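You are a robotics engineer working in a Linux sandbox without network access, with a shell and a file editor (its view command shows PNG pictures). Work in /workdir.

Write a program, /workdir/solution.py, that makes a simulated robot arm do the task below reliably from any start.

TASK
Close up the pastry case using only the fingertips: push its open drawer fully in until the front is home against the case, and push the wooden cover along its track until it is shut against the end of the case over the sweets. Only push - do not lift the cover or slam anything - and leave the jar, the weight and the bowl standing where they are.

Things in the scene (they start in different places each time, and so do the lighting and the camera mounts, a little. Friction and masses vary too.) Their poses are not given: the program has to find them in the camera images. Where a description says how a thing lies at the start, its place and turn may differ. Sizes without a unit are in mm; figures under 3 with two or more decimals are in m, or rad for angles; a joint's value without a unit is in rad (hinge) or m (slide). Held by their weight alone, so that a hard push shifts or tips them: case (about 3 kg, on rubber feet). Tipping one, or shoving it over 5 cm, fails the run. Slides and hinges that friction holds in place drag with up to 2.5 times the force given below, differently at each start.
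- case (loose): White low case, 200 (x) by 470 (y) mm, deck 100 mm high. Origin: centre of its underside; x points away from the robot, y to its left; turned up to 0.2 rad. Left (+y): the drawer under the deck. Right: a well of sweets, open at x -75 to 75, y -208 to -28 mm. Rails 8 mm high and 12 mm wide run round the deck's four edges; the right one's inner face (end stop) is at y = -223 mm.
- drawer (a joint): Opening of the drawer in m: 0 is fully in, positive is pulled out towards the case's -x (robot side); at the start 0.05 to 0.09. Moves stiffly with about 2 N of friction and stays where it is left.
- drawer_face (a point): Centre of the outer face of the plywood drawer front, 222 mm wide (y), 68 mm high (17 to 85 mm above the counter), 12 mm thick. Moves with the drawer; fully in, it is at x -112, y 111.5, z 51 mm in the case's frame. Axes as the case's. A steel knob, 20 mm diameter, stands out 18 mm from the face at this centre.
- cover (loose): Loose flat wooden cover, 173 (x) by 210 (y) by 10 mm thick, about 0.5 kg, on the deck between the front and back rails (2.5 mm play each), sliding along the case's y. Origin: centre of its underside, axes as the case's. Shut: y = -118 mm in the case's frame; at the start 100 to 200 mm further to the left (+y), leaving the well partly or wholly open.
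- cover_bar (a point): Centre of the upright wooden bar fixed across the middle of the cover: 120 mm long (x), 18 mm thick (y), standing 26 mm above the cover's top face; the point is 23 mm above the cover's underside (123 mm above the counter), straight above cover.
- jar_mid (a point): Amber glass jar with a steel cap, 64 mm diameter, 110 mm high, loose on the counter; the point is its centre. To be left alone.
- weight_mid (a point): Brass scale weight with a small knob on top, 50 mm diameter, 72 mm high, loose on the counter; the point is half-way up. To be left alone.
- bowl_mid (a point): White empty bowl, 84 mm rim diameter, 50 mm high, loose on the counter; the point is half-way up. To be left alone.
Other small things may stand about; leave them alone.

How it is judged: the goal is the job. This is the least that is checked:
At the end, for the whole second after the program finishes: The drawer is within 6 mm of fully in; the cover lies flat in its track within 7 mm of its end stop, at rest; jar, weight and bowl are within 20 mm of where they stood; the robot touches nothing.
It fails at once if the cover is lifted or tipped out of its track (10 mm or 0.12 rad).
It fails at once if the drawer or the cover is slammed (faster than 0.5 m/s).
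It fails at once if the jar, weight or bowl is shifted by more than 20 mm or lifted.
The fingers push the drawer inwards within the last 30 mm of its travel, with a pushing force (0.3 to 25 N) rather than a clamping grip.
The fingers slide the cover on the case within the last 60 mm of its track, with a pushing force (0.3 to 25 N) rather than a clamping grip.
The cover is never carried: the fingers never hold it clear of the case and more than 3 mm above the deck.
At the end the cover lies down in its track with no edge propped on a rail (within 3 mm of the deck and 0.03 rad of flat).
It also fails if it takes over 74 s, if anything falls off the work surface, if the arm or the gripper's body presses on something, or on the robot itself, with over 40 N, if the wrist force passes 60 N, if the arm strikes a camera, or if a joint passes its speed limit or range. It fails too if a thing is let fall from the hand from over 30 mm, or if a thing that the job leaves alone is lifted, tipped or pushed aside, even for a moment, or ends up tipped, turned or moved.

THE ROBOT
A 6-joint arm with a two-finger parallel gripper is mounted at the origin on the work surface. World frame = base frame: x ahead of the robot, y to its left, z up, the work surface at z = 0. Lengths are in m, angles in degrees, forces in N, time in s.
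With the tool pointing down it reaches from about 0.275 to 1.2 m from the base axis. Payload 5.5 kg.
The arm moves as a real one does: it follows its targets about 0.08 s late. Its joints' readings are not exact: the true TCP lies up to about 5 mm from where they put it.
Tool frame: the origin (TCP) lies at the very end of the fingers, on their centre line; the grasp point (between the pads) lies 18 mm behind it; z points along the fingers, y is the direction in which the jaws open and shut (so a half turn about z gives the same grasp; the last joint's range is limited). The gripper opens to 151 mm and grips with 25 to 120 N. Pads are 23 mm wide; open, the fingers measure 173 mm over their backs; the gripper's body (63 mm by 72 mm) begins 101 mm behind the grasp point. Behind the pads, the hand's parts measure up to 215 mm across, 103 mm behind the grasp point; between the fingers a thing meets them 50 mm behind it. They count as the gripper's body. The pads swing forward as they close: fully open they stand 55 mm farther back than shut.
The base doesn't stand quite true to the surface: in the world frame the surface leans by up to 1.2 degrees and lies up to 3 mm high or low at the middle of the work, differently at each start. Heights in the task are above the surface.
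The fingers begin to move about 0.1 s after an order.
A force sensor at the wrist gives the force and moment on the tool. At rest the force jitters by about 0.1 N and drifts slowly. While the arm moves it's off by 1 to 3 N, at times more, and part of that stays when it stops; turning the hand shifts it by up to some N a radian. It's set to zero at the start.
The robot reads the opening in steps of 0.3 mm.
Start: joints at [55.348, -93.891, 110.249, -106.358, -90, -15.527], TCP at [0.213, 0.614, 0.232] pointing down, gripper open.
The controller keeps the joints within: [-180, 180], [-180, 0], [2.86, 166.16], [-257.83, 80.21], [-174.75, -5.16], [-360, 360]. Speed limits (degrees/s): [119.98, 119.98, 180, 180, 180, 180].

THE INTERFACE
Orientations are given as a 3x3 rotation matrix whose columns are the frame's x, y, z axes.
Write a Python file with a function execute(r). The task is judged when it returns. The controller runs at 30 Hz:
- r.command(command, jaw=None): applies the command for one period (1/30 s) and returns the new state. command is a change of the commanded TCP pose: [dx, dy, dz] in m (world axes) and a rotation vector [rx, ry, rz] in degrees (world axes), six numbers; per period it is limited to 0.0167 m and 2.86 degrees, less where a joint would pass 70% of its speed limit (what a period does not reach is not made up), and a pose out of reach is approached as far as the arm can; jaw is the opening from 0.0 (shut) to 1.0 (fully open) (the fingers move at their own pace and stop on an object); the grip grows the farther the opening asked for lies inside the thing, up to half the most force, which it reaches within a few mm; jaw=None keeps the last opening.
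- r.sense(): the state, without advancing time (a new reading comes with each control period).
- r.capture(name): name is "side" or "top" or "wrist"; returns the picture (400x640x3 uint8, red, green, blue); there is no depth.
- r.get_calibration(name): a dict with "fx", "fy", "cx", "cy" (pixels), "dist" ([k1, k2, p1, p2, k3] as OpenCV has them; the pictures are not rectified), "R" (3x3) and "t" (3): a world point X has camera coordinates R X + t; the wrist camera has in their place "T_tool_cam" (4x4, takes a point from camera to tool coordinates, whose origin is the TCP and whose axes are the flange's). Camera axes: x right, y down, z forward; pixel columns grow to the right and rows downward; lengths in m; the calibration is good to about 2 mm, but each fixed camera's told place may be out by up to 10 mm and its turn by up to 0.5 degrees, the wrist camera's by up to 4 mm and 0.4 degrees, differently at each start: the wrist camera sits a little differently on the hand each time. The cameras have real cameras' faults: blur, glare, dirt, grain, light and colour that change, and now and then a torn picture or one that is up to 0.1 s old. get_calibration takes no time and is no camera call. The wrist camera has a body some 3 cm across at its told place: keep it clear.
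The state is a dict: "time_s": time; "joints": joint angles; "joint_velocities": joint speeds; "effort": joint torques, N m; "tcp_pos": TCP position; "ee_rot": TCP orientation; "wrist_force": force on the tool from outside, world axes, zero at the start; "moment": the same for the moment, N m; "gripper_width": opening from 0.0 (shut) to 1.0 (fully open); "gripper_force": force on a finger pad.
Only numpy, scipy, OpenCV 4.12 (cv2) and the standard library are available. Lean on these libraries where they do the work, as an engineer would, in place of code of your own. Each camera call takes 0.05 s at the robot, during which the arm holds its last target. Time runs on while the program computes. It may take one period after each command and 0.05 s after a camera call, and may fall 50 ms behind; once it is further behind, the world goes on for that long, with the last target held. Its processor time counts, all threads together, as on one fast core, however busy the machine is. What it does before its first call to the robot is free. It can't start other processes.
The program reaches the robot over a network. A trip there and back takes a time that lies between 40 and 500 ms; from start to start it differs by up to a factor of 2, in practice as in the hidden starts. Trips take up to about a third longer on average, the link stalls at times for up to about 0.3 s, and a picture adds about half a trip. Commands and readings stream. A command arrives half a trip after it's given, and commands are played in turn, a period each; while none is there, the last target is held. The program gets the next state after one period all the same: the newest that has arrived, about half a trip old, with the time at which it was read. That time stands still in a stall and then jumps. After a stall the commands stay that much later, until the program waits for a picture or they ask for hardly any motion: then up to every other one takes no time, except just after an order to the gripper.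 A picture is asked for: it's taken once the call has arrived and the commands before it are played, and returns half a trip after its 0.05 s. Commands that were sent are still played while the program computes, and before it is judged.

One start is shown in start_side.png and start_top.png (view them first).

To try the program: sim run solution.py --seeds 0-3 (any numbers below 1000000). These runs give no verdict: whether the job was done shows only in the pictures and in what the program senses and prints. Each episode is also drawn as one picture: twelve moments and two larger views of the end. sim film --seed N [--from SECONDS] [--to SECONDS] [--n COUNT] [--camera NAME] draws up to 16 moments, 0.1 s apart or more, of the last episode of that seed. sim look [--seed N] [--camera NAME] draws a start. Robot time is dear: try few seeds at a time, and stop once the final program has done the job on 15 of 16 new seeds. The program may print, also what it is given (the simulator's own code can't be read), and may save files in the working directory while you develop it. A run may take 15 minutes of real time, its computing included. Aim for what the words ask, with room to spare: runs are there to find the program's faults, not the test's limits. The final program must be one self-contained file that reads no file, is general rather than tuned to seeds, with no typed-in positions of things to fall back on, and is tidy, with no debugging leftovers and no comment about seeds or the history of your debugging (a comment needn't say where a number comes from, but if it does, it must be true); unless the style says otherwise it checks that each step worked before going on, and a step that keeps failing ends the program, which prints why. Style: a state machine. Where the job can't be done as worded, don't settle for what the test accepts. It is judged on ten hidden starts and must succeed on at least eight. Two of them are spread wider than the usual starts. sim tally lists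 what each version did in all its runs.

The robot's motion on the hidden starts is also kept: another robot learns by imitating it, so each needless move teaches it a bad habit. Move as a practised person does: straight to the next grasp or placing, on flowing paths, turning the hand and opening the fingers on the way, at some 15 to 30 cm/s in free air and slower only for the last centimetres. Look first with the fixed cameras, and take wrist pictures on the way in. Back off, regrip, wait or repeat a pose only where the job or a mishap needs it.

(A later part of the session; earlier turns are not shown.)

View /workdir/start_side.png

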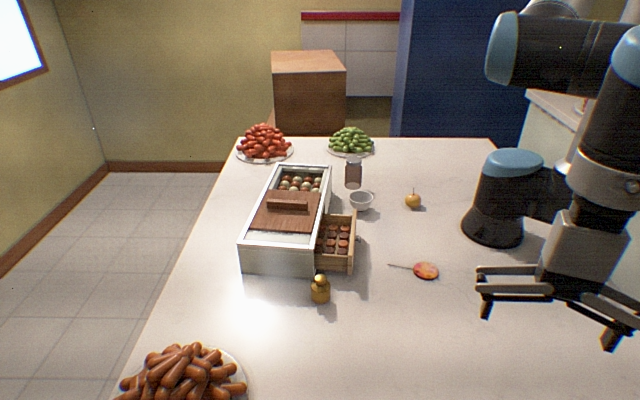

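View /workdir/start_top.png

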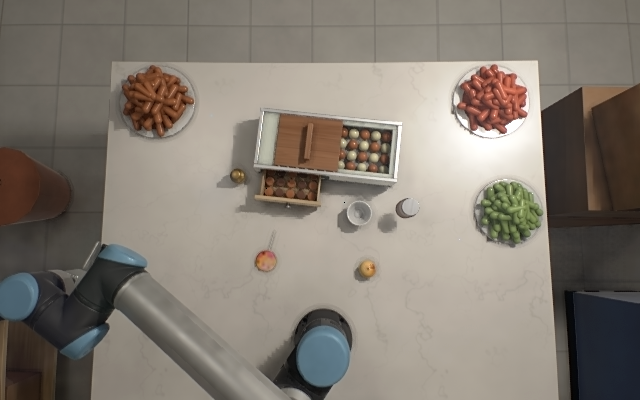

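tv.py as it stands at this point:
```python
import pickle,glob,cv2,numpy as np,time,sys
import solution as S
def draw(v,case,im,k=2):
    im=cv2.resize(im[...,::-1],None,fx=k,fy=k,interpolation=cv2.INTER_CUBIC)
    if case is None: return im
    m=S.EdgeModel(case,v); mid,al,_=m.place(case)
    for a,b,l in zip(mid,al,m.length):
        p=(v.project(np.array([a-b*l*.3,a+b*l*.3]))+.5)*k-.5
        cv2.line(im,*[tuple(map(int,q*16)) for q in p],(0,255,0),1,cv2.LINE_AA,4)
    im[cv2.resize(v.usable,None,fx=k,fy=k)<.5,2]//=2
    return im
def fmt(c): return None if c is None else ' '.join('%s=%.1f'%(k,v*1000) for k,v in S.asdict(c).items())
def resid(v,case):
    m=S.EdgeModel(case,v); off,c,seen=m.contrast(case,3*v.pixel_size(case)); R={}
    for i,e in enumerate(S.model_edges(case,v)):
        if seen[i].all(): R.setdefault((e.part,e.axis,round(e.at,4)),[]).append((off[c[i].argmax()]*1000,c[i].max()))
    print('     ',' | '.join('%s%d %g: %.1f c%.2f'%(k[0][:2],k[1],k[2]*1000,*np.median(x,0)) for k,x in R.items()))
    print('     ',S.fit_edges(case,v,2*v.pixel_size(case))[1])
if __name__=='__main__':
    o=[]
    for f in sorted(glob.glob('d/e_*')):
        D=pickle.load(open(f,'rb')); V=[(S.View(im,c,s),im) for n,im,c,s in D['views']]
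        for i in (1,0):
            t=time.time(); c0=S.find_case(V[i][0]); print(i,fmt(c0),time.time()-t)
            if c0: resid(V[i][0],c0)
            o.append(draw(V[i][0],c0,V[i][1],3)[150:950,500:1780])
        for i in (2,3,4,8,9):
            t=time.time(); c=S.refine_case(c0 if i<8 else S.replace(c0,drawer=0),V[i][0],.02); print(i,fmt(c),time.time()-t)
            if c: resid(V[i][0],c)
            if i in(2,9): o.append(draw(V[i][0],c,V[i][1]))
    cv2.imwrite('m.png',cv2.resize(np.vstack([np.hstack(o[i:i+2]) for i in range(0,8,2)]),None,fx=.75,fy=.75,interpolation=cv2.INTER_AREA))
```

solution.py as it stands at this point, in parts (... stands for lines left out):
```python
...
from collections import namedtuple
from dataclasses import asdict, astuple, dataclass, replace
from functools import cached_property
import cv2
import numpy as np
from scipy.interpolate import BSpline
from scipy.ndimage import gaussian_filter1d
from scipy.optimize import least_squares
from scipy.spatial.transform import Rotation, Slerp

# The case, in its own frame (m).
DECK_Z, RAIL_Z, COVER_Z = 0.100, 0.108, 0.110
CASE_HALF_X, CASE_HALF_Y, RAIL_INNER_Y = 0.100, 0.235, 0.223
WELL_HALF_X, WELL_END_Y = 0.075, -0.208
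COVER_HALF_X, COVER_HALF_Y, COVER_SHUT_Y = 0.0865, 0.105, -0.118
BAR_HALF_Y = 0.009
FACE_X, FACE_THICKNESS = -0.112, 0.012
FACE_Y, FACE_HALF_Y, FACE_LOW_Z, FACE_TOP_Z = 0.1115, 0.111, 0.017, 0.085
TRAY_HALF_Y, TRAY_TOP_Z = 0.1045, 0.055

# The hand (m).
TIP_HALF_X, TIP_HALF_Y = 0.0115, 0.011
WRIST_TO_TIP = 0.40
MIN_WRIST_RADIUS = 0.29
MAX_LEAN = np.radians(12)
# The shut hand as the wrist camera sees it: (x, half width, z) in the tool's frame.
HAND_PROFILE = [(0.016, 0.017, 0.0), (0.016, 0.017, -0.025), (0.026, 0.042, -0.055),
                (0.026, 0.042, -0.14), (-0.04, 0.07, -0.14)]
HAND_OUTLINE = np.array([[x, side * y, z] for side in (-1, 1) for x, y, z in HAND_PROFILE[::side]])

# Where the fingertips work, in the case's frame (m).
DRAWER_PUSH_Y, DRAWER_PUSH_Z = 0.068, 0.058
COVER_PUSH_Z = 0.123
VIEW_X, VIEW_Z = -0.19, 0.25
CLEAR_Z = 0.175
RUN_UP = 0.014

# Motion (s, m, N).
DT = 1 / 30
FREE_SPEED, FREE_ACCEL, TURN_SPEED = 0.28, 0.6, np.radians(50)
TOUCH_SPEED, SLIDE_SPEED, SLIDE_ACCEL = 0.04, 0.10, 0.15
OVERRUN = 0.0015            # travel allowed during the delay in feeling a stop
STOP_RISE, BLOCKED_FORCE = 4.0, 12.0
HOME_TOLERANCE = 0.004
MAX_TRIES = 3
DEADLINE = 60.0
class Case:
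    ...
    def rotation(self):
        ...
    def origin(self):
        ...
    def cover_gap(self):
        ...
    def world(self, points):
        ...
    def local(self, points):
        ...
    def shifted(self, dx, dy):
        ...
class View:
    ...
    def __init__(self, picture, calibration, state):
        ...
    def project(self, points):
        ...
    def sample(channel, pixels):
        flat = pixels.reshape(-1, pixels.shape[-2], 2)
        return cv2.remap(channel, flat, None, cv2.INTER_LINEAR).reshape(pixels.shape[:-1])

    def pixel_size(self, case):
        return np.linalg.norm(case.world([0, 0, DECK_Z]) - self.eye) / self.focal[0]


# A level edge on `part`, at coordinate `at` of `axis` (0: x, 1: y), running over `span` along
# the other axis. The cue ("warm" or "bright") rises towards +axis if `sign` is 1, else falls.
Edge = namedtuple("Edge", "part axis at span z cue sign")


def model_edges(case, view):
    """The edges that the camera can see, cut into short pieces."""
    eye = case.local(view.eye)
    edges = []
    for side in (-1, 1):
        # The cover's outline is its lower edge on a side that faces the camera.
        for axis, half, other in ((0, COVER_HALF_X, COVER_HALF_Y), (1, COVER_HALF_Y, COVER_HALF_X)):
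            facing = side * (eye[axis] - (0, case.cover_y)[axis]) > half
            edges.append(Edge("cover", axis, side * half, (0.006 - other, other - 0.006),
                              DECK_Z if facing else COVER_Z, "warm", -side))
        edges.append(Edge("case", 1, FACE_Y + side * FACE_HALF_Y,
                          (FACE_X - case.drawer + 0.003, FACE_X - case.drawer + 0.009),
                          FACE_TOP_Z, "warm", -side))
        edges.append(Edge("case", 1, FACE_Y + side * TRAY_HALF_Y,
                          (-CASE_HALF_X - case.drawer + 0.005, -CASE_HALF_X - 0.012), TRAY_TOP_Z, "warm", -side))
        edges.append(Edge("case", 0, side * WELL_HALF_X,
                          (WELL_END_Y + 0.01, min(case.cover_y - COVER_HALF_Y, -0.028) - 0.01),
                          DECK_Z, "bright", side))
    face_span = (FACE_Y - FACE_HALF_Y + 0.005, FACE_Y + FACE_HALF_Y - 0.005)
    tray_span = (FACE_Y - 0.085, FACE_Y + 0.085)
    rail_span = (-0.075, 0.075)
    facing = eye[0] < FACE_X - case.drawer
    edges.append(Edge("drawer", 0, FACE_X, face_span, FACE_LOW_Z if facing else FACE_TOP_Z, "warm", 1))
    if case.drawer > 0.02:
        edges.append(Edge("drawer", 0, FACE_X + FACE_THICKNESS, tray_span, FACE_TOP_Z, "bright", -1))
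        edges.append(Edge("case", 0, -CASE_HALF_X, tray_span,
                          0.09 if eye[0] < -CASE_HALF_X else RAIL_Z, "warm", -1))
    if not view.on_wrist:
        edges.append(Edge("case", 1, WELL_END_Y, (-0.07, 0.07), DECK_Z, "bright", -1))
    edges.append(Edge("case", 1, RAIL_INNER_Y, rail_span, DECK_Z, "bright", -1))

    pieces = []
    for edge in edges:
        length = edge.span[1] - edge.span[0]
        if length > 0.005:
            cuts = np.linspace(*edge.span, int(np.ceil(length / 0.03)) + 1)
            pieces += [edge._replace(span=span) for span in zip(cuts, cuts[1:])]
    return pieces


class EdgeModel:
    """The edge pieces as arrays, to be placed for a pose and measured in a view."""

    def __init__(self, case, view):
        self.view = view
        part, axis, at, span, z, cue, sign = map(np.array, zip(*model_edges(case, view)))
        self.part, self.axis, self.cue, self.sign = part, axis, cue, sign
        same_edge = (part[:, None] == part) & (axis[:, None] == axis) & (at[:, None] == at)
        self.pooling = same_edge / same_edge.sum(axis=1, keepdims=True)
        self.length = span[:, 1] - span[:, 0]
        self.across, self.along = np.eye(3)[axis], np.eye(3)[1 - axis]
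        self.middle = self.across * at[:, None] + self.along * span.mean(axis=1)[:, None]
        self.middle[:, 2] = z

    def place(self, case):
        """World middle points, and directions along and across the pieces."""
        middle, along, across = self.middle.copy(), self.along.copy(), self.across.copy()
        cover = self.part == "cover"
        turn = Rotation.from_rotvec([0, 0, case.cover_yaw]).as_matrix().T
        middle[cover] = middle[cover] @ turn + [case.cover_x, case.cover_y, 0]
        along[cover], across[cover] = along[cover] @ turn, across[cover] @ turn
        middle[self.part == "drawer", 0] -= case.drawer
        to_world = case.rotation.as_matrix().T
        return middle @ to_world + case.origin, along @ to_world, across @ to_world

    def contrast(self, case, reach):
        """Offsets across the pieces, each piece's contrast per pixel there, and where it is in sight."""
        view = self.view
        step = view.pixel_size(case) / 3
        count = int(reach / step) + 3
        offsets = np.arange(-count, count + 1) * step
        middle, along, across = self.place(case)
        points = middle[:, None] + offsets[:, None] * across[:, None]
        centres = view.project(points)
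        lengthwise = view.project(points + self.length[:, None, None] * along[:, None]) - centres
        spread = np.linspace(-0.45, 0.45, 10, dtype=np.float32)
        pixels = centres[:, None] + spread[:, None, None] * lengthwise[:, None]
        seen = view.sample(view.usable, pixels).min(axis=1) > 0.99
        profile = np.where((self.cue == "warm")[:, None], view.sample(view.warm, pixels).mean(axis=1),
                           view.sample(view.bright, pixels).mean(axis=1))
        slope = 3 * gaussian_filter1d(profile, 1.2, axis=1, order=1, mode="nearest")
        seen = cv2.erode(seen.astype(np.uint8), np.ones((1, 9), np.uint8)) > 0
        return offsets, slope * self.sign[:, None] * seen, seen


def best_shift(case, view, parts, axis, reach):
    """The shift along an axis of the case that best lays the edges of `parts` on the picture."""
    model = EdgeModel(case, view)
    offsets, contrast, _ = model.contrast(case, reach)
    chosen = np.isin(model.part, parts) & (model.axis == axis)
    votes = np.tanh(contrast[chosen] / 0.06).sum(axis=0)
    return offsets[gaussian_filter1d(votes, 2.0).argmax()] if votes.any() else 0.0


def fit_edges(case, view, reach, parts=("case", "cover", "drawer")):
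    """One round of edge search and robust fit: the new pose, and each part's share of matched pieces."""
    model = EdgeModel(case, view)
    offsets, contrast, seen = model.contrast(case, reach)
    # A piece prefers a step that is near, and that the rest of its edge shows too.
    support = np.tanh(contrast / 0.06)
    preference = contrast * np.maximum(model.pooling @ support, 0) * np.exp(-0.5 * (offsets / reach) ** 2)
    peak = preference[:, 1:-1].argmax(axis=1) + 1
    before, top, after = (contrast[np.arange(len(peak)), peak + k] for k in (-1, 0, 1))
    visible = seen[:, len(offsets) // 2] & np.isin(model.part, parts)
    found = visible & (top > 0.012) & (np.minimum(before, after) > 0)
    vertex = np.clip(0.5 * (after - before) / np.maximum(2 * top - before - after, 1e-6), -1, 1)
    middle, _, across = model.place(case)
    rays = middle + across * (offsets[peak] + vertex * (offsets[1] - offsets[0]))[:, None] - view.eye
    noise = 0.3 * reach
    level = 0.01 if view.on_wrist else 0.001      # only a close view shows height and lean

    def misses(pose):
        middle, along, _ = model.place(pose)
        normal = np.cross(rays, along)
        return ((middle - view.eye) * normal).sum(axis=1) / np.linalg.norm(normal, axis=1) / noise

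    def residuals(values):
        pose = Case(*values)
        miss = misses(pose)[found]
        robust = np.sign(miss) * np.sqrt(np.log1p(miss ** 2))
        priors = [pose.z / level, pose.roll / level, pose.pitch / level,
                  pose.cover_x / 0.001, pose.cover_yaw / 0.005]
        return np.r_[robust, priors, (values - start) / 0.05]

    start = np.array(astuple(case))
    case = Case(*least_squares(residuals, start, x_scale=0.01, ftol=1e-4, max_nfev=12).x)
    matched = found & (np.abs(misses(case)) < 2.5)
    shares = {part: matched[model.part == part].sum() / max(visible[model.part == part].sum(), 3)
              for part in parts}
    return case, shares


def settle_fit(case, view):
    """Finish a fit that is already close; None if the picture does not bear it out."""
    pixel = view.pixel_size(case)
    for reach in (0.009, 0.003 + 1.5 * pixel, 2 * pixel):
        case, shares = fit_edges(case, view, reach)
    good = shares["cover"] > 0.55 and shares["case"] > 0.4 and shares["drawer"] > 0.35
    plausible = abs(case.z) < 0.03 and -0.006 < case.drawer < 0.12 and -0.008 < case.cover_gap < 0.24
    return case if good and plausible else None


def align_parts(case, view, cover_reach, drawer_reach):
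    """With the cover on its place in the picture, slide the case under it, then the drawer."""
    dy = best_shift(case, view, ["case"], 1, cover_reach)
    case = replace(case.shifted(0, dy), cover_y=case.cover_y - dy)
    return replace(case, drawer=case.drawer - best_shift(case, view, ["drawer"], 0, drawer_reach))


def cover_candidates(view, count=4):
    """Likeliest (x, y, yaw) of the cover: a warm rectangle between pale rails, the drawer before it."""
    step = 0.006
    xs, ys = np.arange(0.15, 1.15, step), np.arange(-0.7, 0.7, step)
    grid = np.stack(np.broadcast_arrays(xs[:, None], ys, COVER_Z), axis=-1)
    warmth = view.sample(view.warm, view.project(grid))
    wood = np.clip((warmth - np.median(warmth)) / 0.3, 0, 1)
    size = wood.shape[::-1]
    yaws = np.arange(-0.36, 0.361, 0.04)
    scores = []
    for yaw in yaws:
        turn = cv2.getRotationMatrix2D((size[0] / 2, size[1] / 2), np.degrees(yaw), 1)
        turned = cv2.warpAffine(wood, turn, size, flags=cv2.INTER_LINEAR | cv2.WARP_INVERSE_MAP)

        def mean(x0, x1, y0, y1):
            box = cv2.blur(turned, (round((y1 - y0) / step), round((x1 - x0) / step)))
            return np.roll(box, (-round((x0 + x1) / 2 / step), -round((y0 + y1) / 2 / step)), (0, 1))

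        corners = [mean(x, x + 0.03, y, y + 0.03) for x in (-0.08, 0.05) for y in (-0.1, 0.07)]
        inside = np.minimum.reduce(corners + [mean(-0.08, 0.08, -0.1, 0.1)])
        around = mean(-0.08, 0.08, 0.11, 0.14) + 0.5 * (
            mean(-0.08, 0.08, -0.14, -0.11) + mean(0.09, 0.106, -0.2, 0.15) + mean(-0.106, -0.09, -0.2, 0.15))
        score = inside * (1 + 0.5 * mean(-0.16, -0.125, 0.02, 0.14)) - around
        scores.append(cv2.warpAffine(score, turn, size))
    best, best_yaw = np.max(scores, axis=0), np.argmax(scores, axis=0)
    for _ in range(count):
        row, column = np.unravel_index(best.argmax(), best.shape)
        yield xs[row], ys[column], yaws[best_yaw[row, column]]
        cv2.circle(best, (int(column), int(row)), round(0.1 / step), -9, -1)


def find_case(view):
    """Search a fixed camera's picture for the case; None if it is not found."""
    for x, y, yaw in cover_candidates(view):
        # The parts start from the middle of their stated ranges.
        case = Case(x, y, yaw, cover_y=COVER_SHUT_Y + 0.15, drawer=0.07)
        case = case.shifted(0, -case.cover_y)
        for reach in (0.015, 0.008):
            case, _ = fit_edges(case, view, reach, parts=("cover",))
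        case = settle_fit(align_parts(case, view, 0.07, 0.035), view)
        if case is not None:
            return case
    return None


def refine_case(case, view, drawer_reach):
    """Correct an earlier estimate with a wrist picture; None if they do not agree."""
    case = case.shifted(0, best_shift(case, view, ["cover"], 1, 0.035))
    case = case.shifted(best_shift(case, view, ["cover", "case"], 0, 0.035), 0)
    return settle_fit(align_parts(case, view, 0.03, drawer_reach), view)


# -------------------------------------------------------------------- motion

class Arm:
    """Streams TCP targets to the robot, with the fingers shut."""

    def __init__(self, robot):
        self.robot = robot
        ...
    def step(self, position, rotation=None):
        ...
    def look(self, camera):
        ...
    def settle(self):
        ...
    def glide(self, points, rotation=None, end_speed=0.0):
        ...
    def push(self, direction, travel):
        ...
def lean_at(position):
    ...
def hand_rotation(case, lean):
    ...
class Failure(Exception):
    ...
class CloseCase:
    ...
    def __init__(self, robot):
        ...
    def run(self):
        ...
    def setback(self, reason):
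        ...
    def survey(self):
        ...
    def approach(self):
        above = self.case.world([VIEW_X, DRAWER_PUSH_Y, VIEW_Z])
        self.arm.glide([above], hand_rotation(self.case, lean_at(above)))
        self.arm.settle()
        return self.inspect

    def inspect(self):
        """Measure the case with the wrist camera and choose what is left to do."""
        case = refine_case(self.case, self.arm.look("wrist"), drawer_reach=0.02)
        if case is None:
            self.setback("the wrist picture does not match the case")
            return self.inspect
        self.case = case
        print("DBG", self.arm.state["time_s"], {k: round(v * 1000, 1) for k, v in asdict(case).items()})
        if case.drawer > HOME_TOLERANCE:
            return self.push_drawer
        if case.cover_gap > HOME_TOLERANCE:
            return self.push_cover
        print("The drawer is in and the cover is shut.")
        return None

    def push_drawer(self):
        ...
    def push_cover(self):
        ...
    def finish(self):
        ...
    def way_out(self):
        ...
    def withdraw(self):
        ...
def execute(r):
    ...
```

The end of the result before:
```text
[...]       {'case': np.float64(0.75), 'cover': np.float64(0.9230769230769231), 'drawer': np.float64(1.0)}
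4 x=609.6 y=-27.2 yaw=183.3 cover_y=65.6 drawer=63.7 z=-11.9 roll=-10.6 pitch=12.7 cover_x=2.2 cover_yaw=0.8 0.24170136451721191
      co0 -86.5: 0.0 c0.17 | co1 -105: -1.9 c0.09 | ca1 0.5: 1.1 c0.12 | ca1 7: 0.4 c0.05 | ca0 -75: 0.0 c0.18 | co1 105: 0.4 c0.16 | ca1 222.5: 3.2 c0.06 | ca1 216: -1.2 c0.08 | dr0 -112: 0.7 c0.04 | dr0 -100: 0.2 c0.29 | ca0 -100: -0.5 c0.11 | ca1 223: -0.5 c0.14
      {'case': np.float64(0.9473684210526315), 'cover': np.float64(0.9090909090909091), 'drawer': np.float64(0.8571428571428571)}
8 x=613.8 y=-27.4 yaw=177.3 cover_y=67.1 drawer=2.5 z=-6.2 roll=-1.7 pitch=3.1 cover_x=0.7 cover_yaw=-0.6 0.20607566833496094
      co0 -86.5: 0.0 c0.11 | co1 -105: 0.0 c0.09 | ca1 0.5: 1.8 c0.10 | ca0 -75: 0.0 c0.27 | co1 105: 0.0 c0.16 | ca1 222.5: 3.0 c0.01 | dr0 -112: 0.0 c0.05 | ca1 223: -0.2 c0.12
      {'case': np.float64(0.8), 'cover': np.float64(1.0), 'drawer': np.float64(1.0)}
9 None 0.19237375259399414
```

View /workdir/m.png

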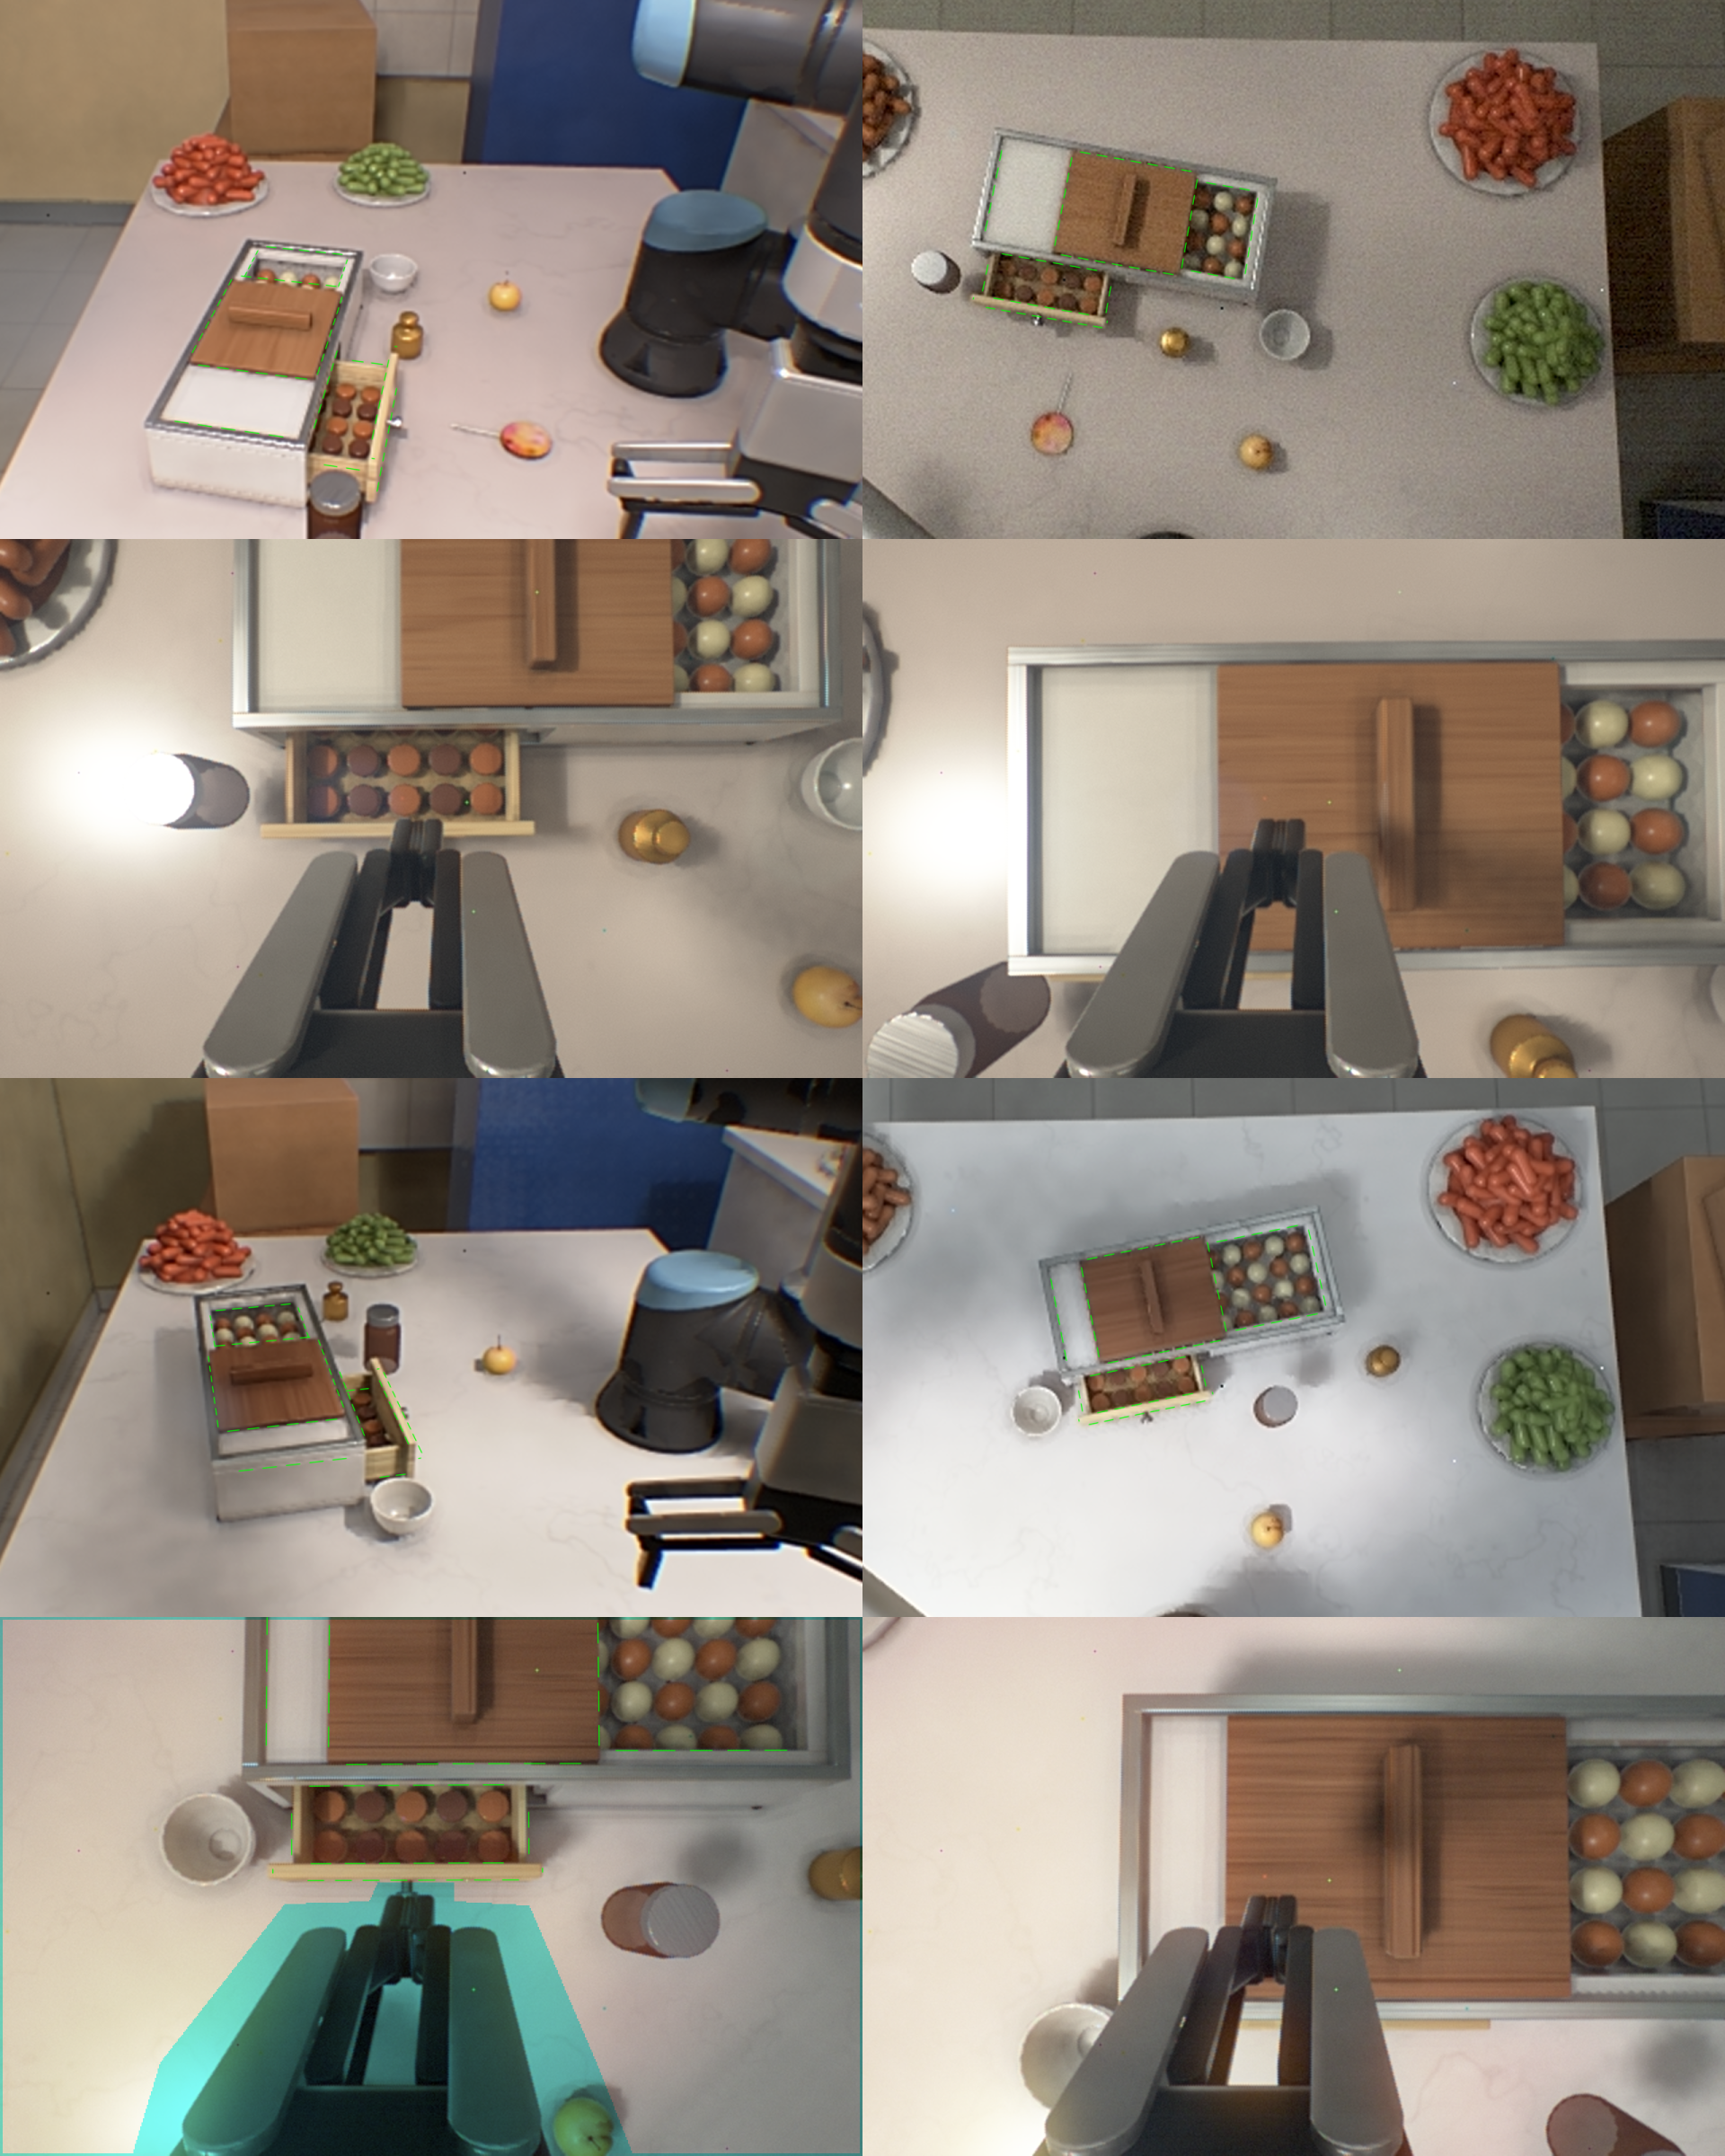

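```bash
cd /workdir; python3 - <<'E'
s=open('solution.py').read()
def rep(a,b):
    global s
    assert s.count(a)==1,a
    s=s.replace(a,b)
rep('''[(0.016, 0.017, 0.0), (0.016, 0.017, -0.025), (0.026, 0.042, -0.055),
                (0.026, 0.042, -0.14), (-0.04, 0.07, -0.14)]''','''[(0.014, 0.016, 0.0), (0.014, 0.016, -0.02), (0.022, 0.038, -0.055),
                (0.022, 0.038, -0.14), (-0.04, 0.07, -0.14)]''')
a=s.index("# A level edge on"); b=s.index("def cover_candidates")
s=s[:a]+'''# A level edge on `part`, at coordinate `at` of `axis` (0: x, 1: y), running over `span` along
# the other axis. Its cue ("warm" or "bright") rises towards +axis if `sign` is 1 and falls if -1;
# the cue "any" takes every step. Shadows can displace a `rough` edge by a few millimetres.
Edge = namedtuple("Edge", "part axis at span z cue sign rough", defaults=(1, False))


def model_edges(case, view):
    """The edges that the camera can see, cut into short pieces."""
    eye = case.local(view.eye)
    face_x = FACE_X - case.drawer
    face_span = (FACE_Y - FACE_HALF_Y + 0.005, FACE_Y + FACE_HALF_Y - 0.005)
    tray_span = (FACE_Y - 0.085, FACE_Y + 0.085)
    well_span = (WELL_END_Y + 0.01, min(case.cover_y - COVER_HALF_Y, WELL_START_Y) - 0.01)
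    end_span = (-0.08, 0.08)

    # Where a side faces the camera, a part's outline is that side's lower edge.
    edges = [Edge("drawer", 0, FACE_X, face_span, FACE_LOW_Z if eye[0] < face_x else FACE_TOP_Z, "warm"),
             Edge("case", 1, RAIL_INNER_Y, end_span, DECK_Z, "bright", -1, rough=True)]
    for side in (-1, 1):
        for axis, half, other in ((0, COVER_HALF_X, COVER_HALF_Y), (1, COVER_HALF_Y, COVER_HALF_X)):
            facing = side * (eye[axis] - (0, case.cover_y)[axis]) > half
            edges.append(Edge("cover", axis, side * half, (0.006 - other, other - 0.006),
                              DECK_Z if facing else COVER_Z, "warm", -side))
        edges += [Edge("case", 0, side * WELL_HALF_X, well_span, DECK_Z, "bright", side),
                  Edge("case", 1, side * CASE_HALF_Y, end_span, RAIL_Z, "any"),
                  Edge("case", 1, FACE_Y + side * FACE_HALF_Y, (face_x + 0.003, face_x + 0.009),
                       FACE_TOP_Z, "warm", -side),
                  Edge("case", 1, FACE_Y + side * TRAY_HALF_Y, (face_x + 0.017, -CASE_HALF_X - 0.012),
                       TRAY_TOP_Z, "warm", -side, rough=True)]
    if case.drawer > 0.02:
        edges += [Edge("drawer", 0, FACE_X + FACE_THICKNESS, tray_span, FACE_TOP_Z, "bright", -1),
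                  Edge("case", 0, -CASE_HALF_X, tray_span, DECK_Z, "warm", -1)]
    if not view.on_wrist:
        edges.append(Edge("case", 1, WELL_END_Y, (-0.07, 0.07), DECK_Z, "bright", -1, rough=True))

    pieces = []
    for edge in edges:
        length = edge.span[1] - edge.span[0]
        if length > 0.005:
            cuts = np.linspace(*edge.span, int(np.ceil(length / 0.025)) + 1)
            pieces += [edge._replace(span=span) for span in zip(cuts, cuts[1:])]
    return pieces


class EdgeModel:
    """The `wanted` edge pieces as arrays, to be placed for a pose and measured in a view."""

    def __init__(self, case, view, wanted):
        self.view = view
        pieces = filter(wanted, model_edges(case, view))
        part, axis, at, span, z, self.cue, self.sign, _ = map(np.array, zip(*pieces))
        self.part = part
        self.length = span[:, 1] - span[:, 0]
        self.across, self.along = np.eye(3)[axis], np.eye(3)[1 - axis]
        self.middle = self.across * at[:, None] + self.along * span.mean(axis=1)[:, None]
        self.middle[:, 2] = z
        same_edge = (part[:, None] == part) & (axis[:, None] == axis) & (at[:, None] == at)
        self.edge_mean = same_edge / same_edge.sum(axis=1, keepdims=True)

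    def place(self, case):
        """World middle points, and directions along and across the pieces."""
        middle, along, across = self.middle.copy(), self.along.copy(), self.across.copy()
        cover = self.part == "cover"
        turn = cv2.Rodrigues(np.array([0, 0, case.cover_yaw]))[0].T
        middle[cover] = middle[cover] @ turn + [case.cover_x, case.cover_y, 0]
        along[cover], across[cover] = along[cover] @ turn, across[cover] @ turn
        middle[self.part == "drawer", 0] -= case.drawer
        to_world = case.rotation.as_matrix().T
        return middle @ to_world + case.origin, along @ to_world, across @ to_world

    def contrast(self, case, low, high):
        """Offsets across the pieces, each piece's contrast per pixel there, and where it is in sight."""
        view = self.view
        step = view.pixel_size(case) / 3
        offsets = np.arange(round(low / step) - 3, round(high / step) + 4) * step
        middle, along, across = self.place(case)
        points = middle[:, None] + offsets[:, None] * across[:, None]
        centres = view.project(points)
        lengthwise = view.project(points + self.length[:, None, None] * along[:, None]) - centres
        spread = np.linspace(-0.45, 0.45, 10, dtype=np.float32)
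        pixels = centres[:, None] + spread[:, None, None] * lengthwise[:, None]

        warm, bright = (3 * gaussian_filter1d(view.sample(channel, pixels).mean(axis=1), 1.2, order=1,
                                              mode="nearest") for channel in (view.warm, view.bright))
        cue = self.cue[:, None]
        slope = np.select([cue == "warm", cue == "bright"], [warm, bright], np.hypot(warm, 0.5 * bright))
        seen = (view.sample(view.usable, pixels).min(axis=1) > 0.99).astype(np.uint8)
        seen = cv2.erode(seen, np.ones((1, 9), np.uint8)) > 0
        return offsets, slope * self.sign[:, None] * seen, seen


def best_shift(case, view, parts, axis, low, high):
    """The shift along an axis of the case that best lays the edges of `parts` on the picture."""
    model = EdgeModel(case, view, lambda edge: edge.part in parts and edge.axis == axis)
    offsets, contrast, _ = model.contrast(case, low, high)
    votes = np.tanh(contrast / EDGE_CONTRAST).sum(axis=0)
    return offsets[gaussian_filter1d(votes, 3.0).argmax()] if votes.any() else 0.0


def fit_edges(case, view, reach, parts=("case", "cover", "drawer")):
    """One round of edge search and robust fit: the new pose, and each part's share of matched pieces."""
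    model = EdgeModel(case, view, lambda edge: edge.part in parts and not (edge.rough and view.on_wrist))
    offsets, contrast, seen = model.contrast(case, -reach, reach)

    # A piece prefers a step that is near, and that the rest of its edge shows too.
    support = np.maximum(model.edge_mean @ np.tanh(contrast / EDGE_CONTRAST), 0)
    preference = contrast * support * np.exp(-0.5 * (offsets / reach) ** 2)
    peak = preference[:, 1:-1].argmax(axis=1) + 1
    before, top, after = (contrast[np.arange(len(peak)), peak + k] for k in (-1, 0, 1))
    visible = seen[:, len(offsets) // 2]
    found = visible & (top > EDGE_CONTRAST / 5) & (np.minimum(before, after) > 0)
    vertex = np.clip(0.5 * (after - before) / np.maximum(2 * top - before - after, 1e-6), -1, 1)
    middle, _, across = model.place(case)
    rays = middle + across * (offsets[peak] + vertex * (offsets[1] - offsets[0]))[:, None] - view.eye

    start = np.array(astuple(case))
    level = 1.0 if view.on_wrist else 0.1       # only a close view shows height and lean

    def misses(pose):
        """Distance of each piece from the ray on which it was seen, in units of the noise."""
        middle, along, _ = model.place(pose)
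        normal = np.cross(rays, along)
        return ((middle - view.eye) * normal).sum(axis=1) / np.linalg.norm(normal, axis=1) / (0.3 * reach)

    def residuals(values):
        pose = Case(*values)
        miss = misses(pose)[found]
        priors = [pose.z / (0.01 * level), pose.roll / (0.005 * level), pose.pitch / (0.005 * level),
                  pose.cover_x / 0.001, pose.cover_yaw / 0.004]
        return np.r_[np.sign(miss) * np.sqrt(np.log1p(miss ** 2)), priors, (values - start) / 0.05]

    case = Case(*least_squares(residuals, start, x_scale=0.01, ftol=1e-3, max_nfev=10).x)
    matched = found & (np.abs(misses(case)) < 2.5)
    return case, {part: matched[model.part == part].sum() / max(visible[model.part == part].sum(), 3)
                  for part in parts}


def match_case(case, view):
    """Lay the model on the picture from a rough pose; None if the picture does not bear it out."""
    case = case.shifted(best_shift(case, view, ["cover", "case"], 0, -0.035, 0.035), 0)
    cover_dy = best_shift(case, view, ["cover"], 1, -0.04 - case.cover_gap, 0.25 - case.cover_gap)
    case = replace(case, drawer=case.drawer - best_shift(case, view, ["drawer"], 0,
                                                         case.drawer - 0.11, case.drawer + 0.005))
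    case_dy = best_shift(case, view, ["case"], 1, -0.065, 0.065)
    case = replace(case.shifted(0, case_dy), cover_y=case.cover_y + cover_dy - case_dy)

    pixel = view.pixel_size(case)
    for reach in (0.004 + 2 * pixel, 0.002 + 2 * pixel, 2 * pixel):
        case, shares = fit_edges(case, view, reach)
    good = shares["cover"] > 0.55 and shares["case"] > 0.35 and shares["drawer"] > 0.35
    plausible = abs(case.z) < 0.03 and -0.006 < case.drawer < 0.12 and -0.008 < case.cover_gap < 0.24
    return case if good and plausible else None


'''+s[b:]
a=s.index("def refine_case"); b=s.index("# -------------------------------------------------------------------- motion")
s=s[:a]+s[b:]
rep("settle_fit(align_parts(case, view, 0.07, 0.035), view)","match_case(case, view)")
rep('refine_case(self.case, self.arm.look("wrist"), drawer_reach=0.02)','match_case(self.case, self.arm.look("wrist"))')
rep("WELL_HALF_X, WELL_END_Y = 0.075, -0.208","WELL_HALF_X, WELL_END_Y, WELL_START_Y = 0.075, -0.208, -0.028")
rep("# The hand (m).","EDGE_CONTRAST = 0.06        # a clear edge's step in log colour, per pixel\n\n# The hand (m).")
rep("VIEW_X, VIEW_Z = -0.19, 0.25","VIEW_Z = 0.26")
rep("[VIEW_X, DRAWER_PUSH_Y, VIEW_Z]","[FACE_X - self.case.drawer - 0.015, DRAWER_PUSH_Y, VIEW_Z]")
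rep("np.radians(12)","np.radians(15)")
open('solution.py','w').write(s)
s=open('tv.py').read()
s=s.replace("S.EdgeModel(case,v)","S.EdgeModel(case,v,lambda e:True)").replace("m.contrast(case,3*v.pixel_size(case))","m.contrast(case,-3*v.pixel_size(case),3*v.pixel_size(case))").replace("S.refine_case(","S.match_case(").replace("V[i][0],.02)","V[i][0])")
open('tv.py','w').write(s)
E
python3 tv.py
```

```text
1 x=617.4 y=77.5 yaw=-164.5 cover_y=7.4 drawer=71.6 z=0.5 roll=-0.0 pitch=-0.1 cover_x=1.4 cover_yaw=-0.4 1.0238432884216309
      dr0 -112: 0.0 c0.08 | ca1 223: 1.0 c0.21 | co0 -86.5: 0.0 c0.20 | co1 -105: 8.8 c0.05 | ca0 -75: 1.0 c0.10 | ca1 -235: 9.7 c0.01 | ca1 0.5: -11.7 c-0.00 | ca1 7: 3.9 c0.04 | co0 86.5: 1.0 c0.14 | co1 105: 0.0 c0.16 | ca0 75: -1.9 c0.19 | ca1 235: -2.9 c0.11 | ca1 222.5: -9.7 c0.00 | ca1 216: 9.7 c0.06 | dr0 -100: 0.0 c0.30 | ca0 -100: -1.9 c0.17 | ca1 -208: -1.0 c0.05
      {'case': np.float64(0.76), 'cover': np.float64(0.9666666666666667), 'drawer': np.float64(1.0)}
0 x=619.5 y=77.6 yaw=-159.1 cover_y=-0.4 drawer=73.1 z=-0.5 roll=-0.0 pitch=0.0 cover_x=0.8 cover_yaw=-0.7 0.44873714447021484
      dr0 -112: -1.1 c0.06 | ca1 223: -1.1 c0.16 | co0 -86.5: 0.0 c0.14 | co1 -105: -3.3 c0.09 | ca0 -75: 1.1 c0.38 | ca1 -235: 7.8 c0.08 | ca1 0.5: -4.5 c0.04 | ca1 7: 12.3 c0.14 | co0 86.5: 1.1 c0.12 | co1 105: 1.1 c0.13 | ca0 75: -1.7 c0.31 | ca1 235: -6.7 c0.11 | ca1 222.5: 10.0 c0.03 | ca1 216: -10.0 c0.12 | dr0 -100: 1.1 c0.40 | ca0 -100: -1.1 c0.14 | ca1 -208: 2.2 c0.40
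      {'case': np.float64(0.84), 'cover': np.float64(0.9333333333333333), 'drawer': np.float64(1.0)}
2 x=606.2 y=61.4 yaw=-170.0 cover_y=8.5 drawer=77.8 z=-14.5 roll=-0.3 pitch=1.0 cover_x=0.5 cover_yaw=-0.6 0.22995781898498535
      ca1 223: 4.3 c0.03 | co0 -86.5: 0.0 c0.16 | co1 -105: -3.9 c0.04 | ca0 -75: 0.0 c0.22 | ca1 -235: 0.4 c0.02 | ca1 0.5: 3.9 c0.04 | ca1 7: 4.3 c0.03 | co1 105: 0.4 c0.11 | ca1 235: 0.0 c0.09 | ca1 222.5: -2.8 c0.00 | ca1 216: 4.3 c0.03 | dr0 -100: -0.2 c0.21 | ca0 -100: -0.8 c0.07
      {'case': np.float64(0.9130434782608695), 'cover': np.float64(0.7222222222222222), 'drawer': np.float64(0.6666666666666666)}
3 x=604.0 y=59.2 yaw=-170.0 cover_y=11.4 drawer=39.4 z=-6.3 roll=-0.2 pitch=-1.0 cover_x=0.4 cover_yaw=1.2 0.21512508392333984
      dr0 -112: 0.0 c0.00 | ca1 223: 1.5 c0.02 | co0 -86.5: 0.0 c0.14 | co1 -105: 0.4 c0.06 | ca0 -75: 0.0 c0.19 | ca1 -235: -3.1 c0.00 | ca1 0.5: 0.8 c0.00 | ca1 7: -3.5 c0.00 | co1 105: 0.0 c0.13 | ca1 235: 0.0 c0.11 | ca1 222.5: -1.9 c0.00 | ca1 216: 4.3 c0.03 | dr0 -100: 0.0 c0.08 | ca0 -100: -0.4 c0.08
      {'case': np.float64(0.6956521739130435), 'cover': np.float64(1.0), 'drawer': np.float64(0.375)}
4 x=604.3 y=60.2 yaw=-171.2 cover_y=10.7 drawer=76.4 z=-8.1 roll=0.5 pitch=-0.2 cover_x=-0.3 cover_yaw=-3.1 0.18994569778442383
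      dr0 -112: 0.0 c0.06 | ca1 223: 1.0 c0.01 | co0 -86.5: 0.0 c0.13 | co1 -105: 0.0 c0.07 | ca0 -75: 0.0 c0.16 | ca1 0.5: -1.0 c0.00 | ca1 7: -1.4 c0.00 | co1 105: 0.0 c0.13 | ca1 235: 0.0 c0.11 | ca1 222.5: -2.4 c0.00 | ca1 216: 3.4 c0.03 | dr0 -100: 0.0 c0.23 | ca0 -100: 0.0 c0.07
      {'case': np.float64(0.8823529411764706), 'cover': np.float64(1.0), 'drawer': np.float64(1.0)}
8 x=605.5 y=60.4 yaw=-167.5 cover_y=11.4 drawer=-0.6 z=-2.3 roll=0.2 pitch=-0.9 cover_x=0.5 cover_yaw=1.6 0.182267427444458
      dr0 -112: -0.1 c0.06 | ca1 223: 1.2 c0.01 | co0 -86.5: 0.0 c0.16 | co1 -105: -0.3 c0.10 | ca0 -75: 0.0 c0.23 | ca1 0.5: -2.1 c0.00 | co1 105: 0.0 c0.12 | ca1 235: 0.0 c0.14 | ca1 222.5: 1.2 c0.00
      {'case': np.float64(0.7777777777777778), 'cover': np.float64(1.0), 'drawer': np.float64(1.0)}
9 None 0.21251320838928223
1 x=606.0 y=5.6 yaw=191.7 cover_y=30.5 drawer=60.7 z=-0.4 roll=0.0 pitch=-0.0 cover_x=0.9 cover_yaw=0.2 0.5611300468444824
      dr0 -112: 2.0 c0.07 | ca1 223: 0.0 c0.01 | co0 -86.5: 2.0 c0.13 | co1 -105: 9.1 c0.04 | ca0 -75: 1.0 c0.25 | ca1 -235: 3.0 c0.04 | ca1 0.5: -11.1 c0.00 | ca1 7: 5.6 c0.03 | co0 86.5: 0.0 c0.10 | co1 105: -2.0 c0.14 | ca0 75: -3.0 c0.29 | ca1 235: -3.0 c0.01 | ca1 222.5: -10.1 c0.01 | ca1 216: 2.0 c0.10 | dr0 -100: 0.0 c0.33 | ca0 -100: -2.0 c0.21 | ca1 -208: -4.5 c0.13
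      {'case': np.float64(0.72), 'cover': np.float64(1.0), 'drawer': np.float64(0.875)}
0 x=603.0 y=-10.3 yaw=185.9 cover_y=62.3 drawer=60.0 z=-0.9 roll=0.0 pitch=0.0 cover_x=0.5 cover_yaw=-0.5 0.4960770606994629
      dr0 -112: -1.1 c0.05 | ca1 223: -3.3 c0.10 | co0 -86.5: 2.2 c0.11 | co1 -105: 2.2 c0.08 | ca0 -75: 2.2 c0.31 | ca1 -235: 11.1 c0.05 | ca1 0.5: -1.1 c0.05 | ca1 7: 11.6 c0.16 | co0 86.5: -1.1 c0.12 | co1 105: 0.0 c0.13 | ca0 75: -2.8 c0.27 | ca1 235: 0.0 c0.06 | ca1 222.5: 0.0 c0.04 | ca1 216: -11.6 c0.08 | dr0 -100: 1.1 c0.39 | ca0 -100: 0.0 c0.15 | ca1 -208: 3.3 c0.35
      {'case': np.float64(0.9423076923076923), 'cover': np.float64(0.9333333333333333), 'drawer': np.float64(1.0)}
2 x=610.7 y=-26.9 yaw=178.7 cover_y=63.9 drawer=64.4 z=-6.5 roll=0.0 pitch=-0.7 cover_x=-0.3 cover_yaw=1.6 0.3668980598449707
      dr0 -112: 0.4 c0.06 | ca1 223: -3.3 c0.15 | co0 -86.5: 0.0 c0.15 | co1 -105: 1.4 c0.08 | ca0 -75: 0.0 c0.25 | ca1 -235: -0.2 c0.06 | ca1 0.5: -0.4 c0.11 | ca1 7: 2.8 c0.04 | co1 105: -0.2 c0.15 | ca1 235: 0.0 c0.08 | ca1 222.5: 0.4 c0.06 | ca1 216: -3.5 c0.06 | dr0 -100: 0.0 c0.31 | ca0 -100: 0.0 c0.10
      {'case': np.float64(1.0), 'cover': np.float64(0.9375), 'drawer': np.float64(1.0)}
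3 x=610.7 y=-25.1 yaw=178.6 cover_y=63.9 drawer=64.8 z=-6.5 roll=0.1 pitch=-1.9 cover_x=-1.3 cover_yaw=2.5 0.2604215145111084
      dr0 -112: 0.4 c0.06 | ca1 223: -3.5 c0.16 | co0 -86.5: -0.4 c0.19 | co1 -105: 1.4 c0.08 | ca0 -75: 0.0 c0.25 | ca1 -235: -0.2 c0.07 | ca1 0.5: -0.4 c0.08 | ca1 7: -1.2 c0.08 | co1 105: -0.4 c0.15 | ca1 235: 0.2 c0.09 | ca1 222.5: 0.4 c0.06 | ca1 216: -3.3 c0.03 | dr0 -100: -0.4 c0.32 | ca0 -100: 0.4 c0.11
      {'case': np.float64(1.0), 'cover': np.float64(0.9375), 'drawer': np.float64(1.0)}
4 x=609.4 y=-24.5 yaw=186.2 cover_y=63.6 drawer=63.3 z=-9.9 roll=-0.4 pitch=6.0 cover_x=2.1 cover_yaw=0.6 0.23686742782592773
      dr0 -112: -0.4 c0.04 | ca1 223: -3.5 c0.14 | co0 -86.5: 0.0 c0.17 | co1 -105: 0.7 c0.10 | ca0 -75: 0.0 c0.19 | ca1 0.5: 0.0 c0.12 | ca1 7: -1.4 c0.05 | co1 105: 0.0 c0.16 | ca1 235: -0.4 c0.09 | ca1 222.5: 0.4 c0.06 | ca1 216: -3.3 c0.07 | dr0 -100: 0.4 c0.29 | ca0 -100: -3.2 c0.11
      {'case': np.float64(0.6111111111111112), 'cover': np.float64(0.9285714285714286), 'drawer': np.float64(1.0)}
8 x=613.2 y=-23.8 yaw=177.1 cover_y=63.4 drawer=2.6 z=-5.1 roll=1.2 pitch=1.7 cover_x=0.6 cover_yaw=-2.4 0.22646260261535645
      dr0 -112: 0.0 c0.04 | ca1 223: -3.0 c0.08 | co0 -86.5: 0.0 c0.11 | co1 -105: 0.0 c0.10 | ca0 -75: 0.0 c0.27 | ca1 0.5: -1.5 c0.10 | co1 105: 0.0 c0.16 | ca1 235: 0.0 c0.08 | ca1 222.5: 1.2 c0.06
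      {'case': np.float64(0.9090909090909091), 'cover': np.float64(1.0), 'drawer': np.float64(1.0)}
9 None 0.3499641418457031
```

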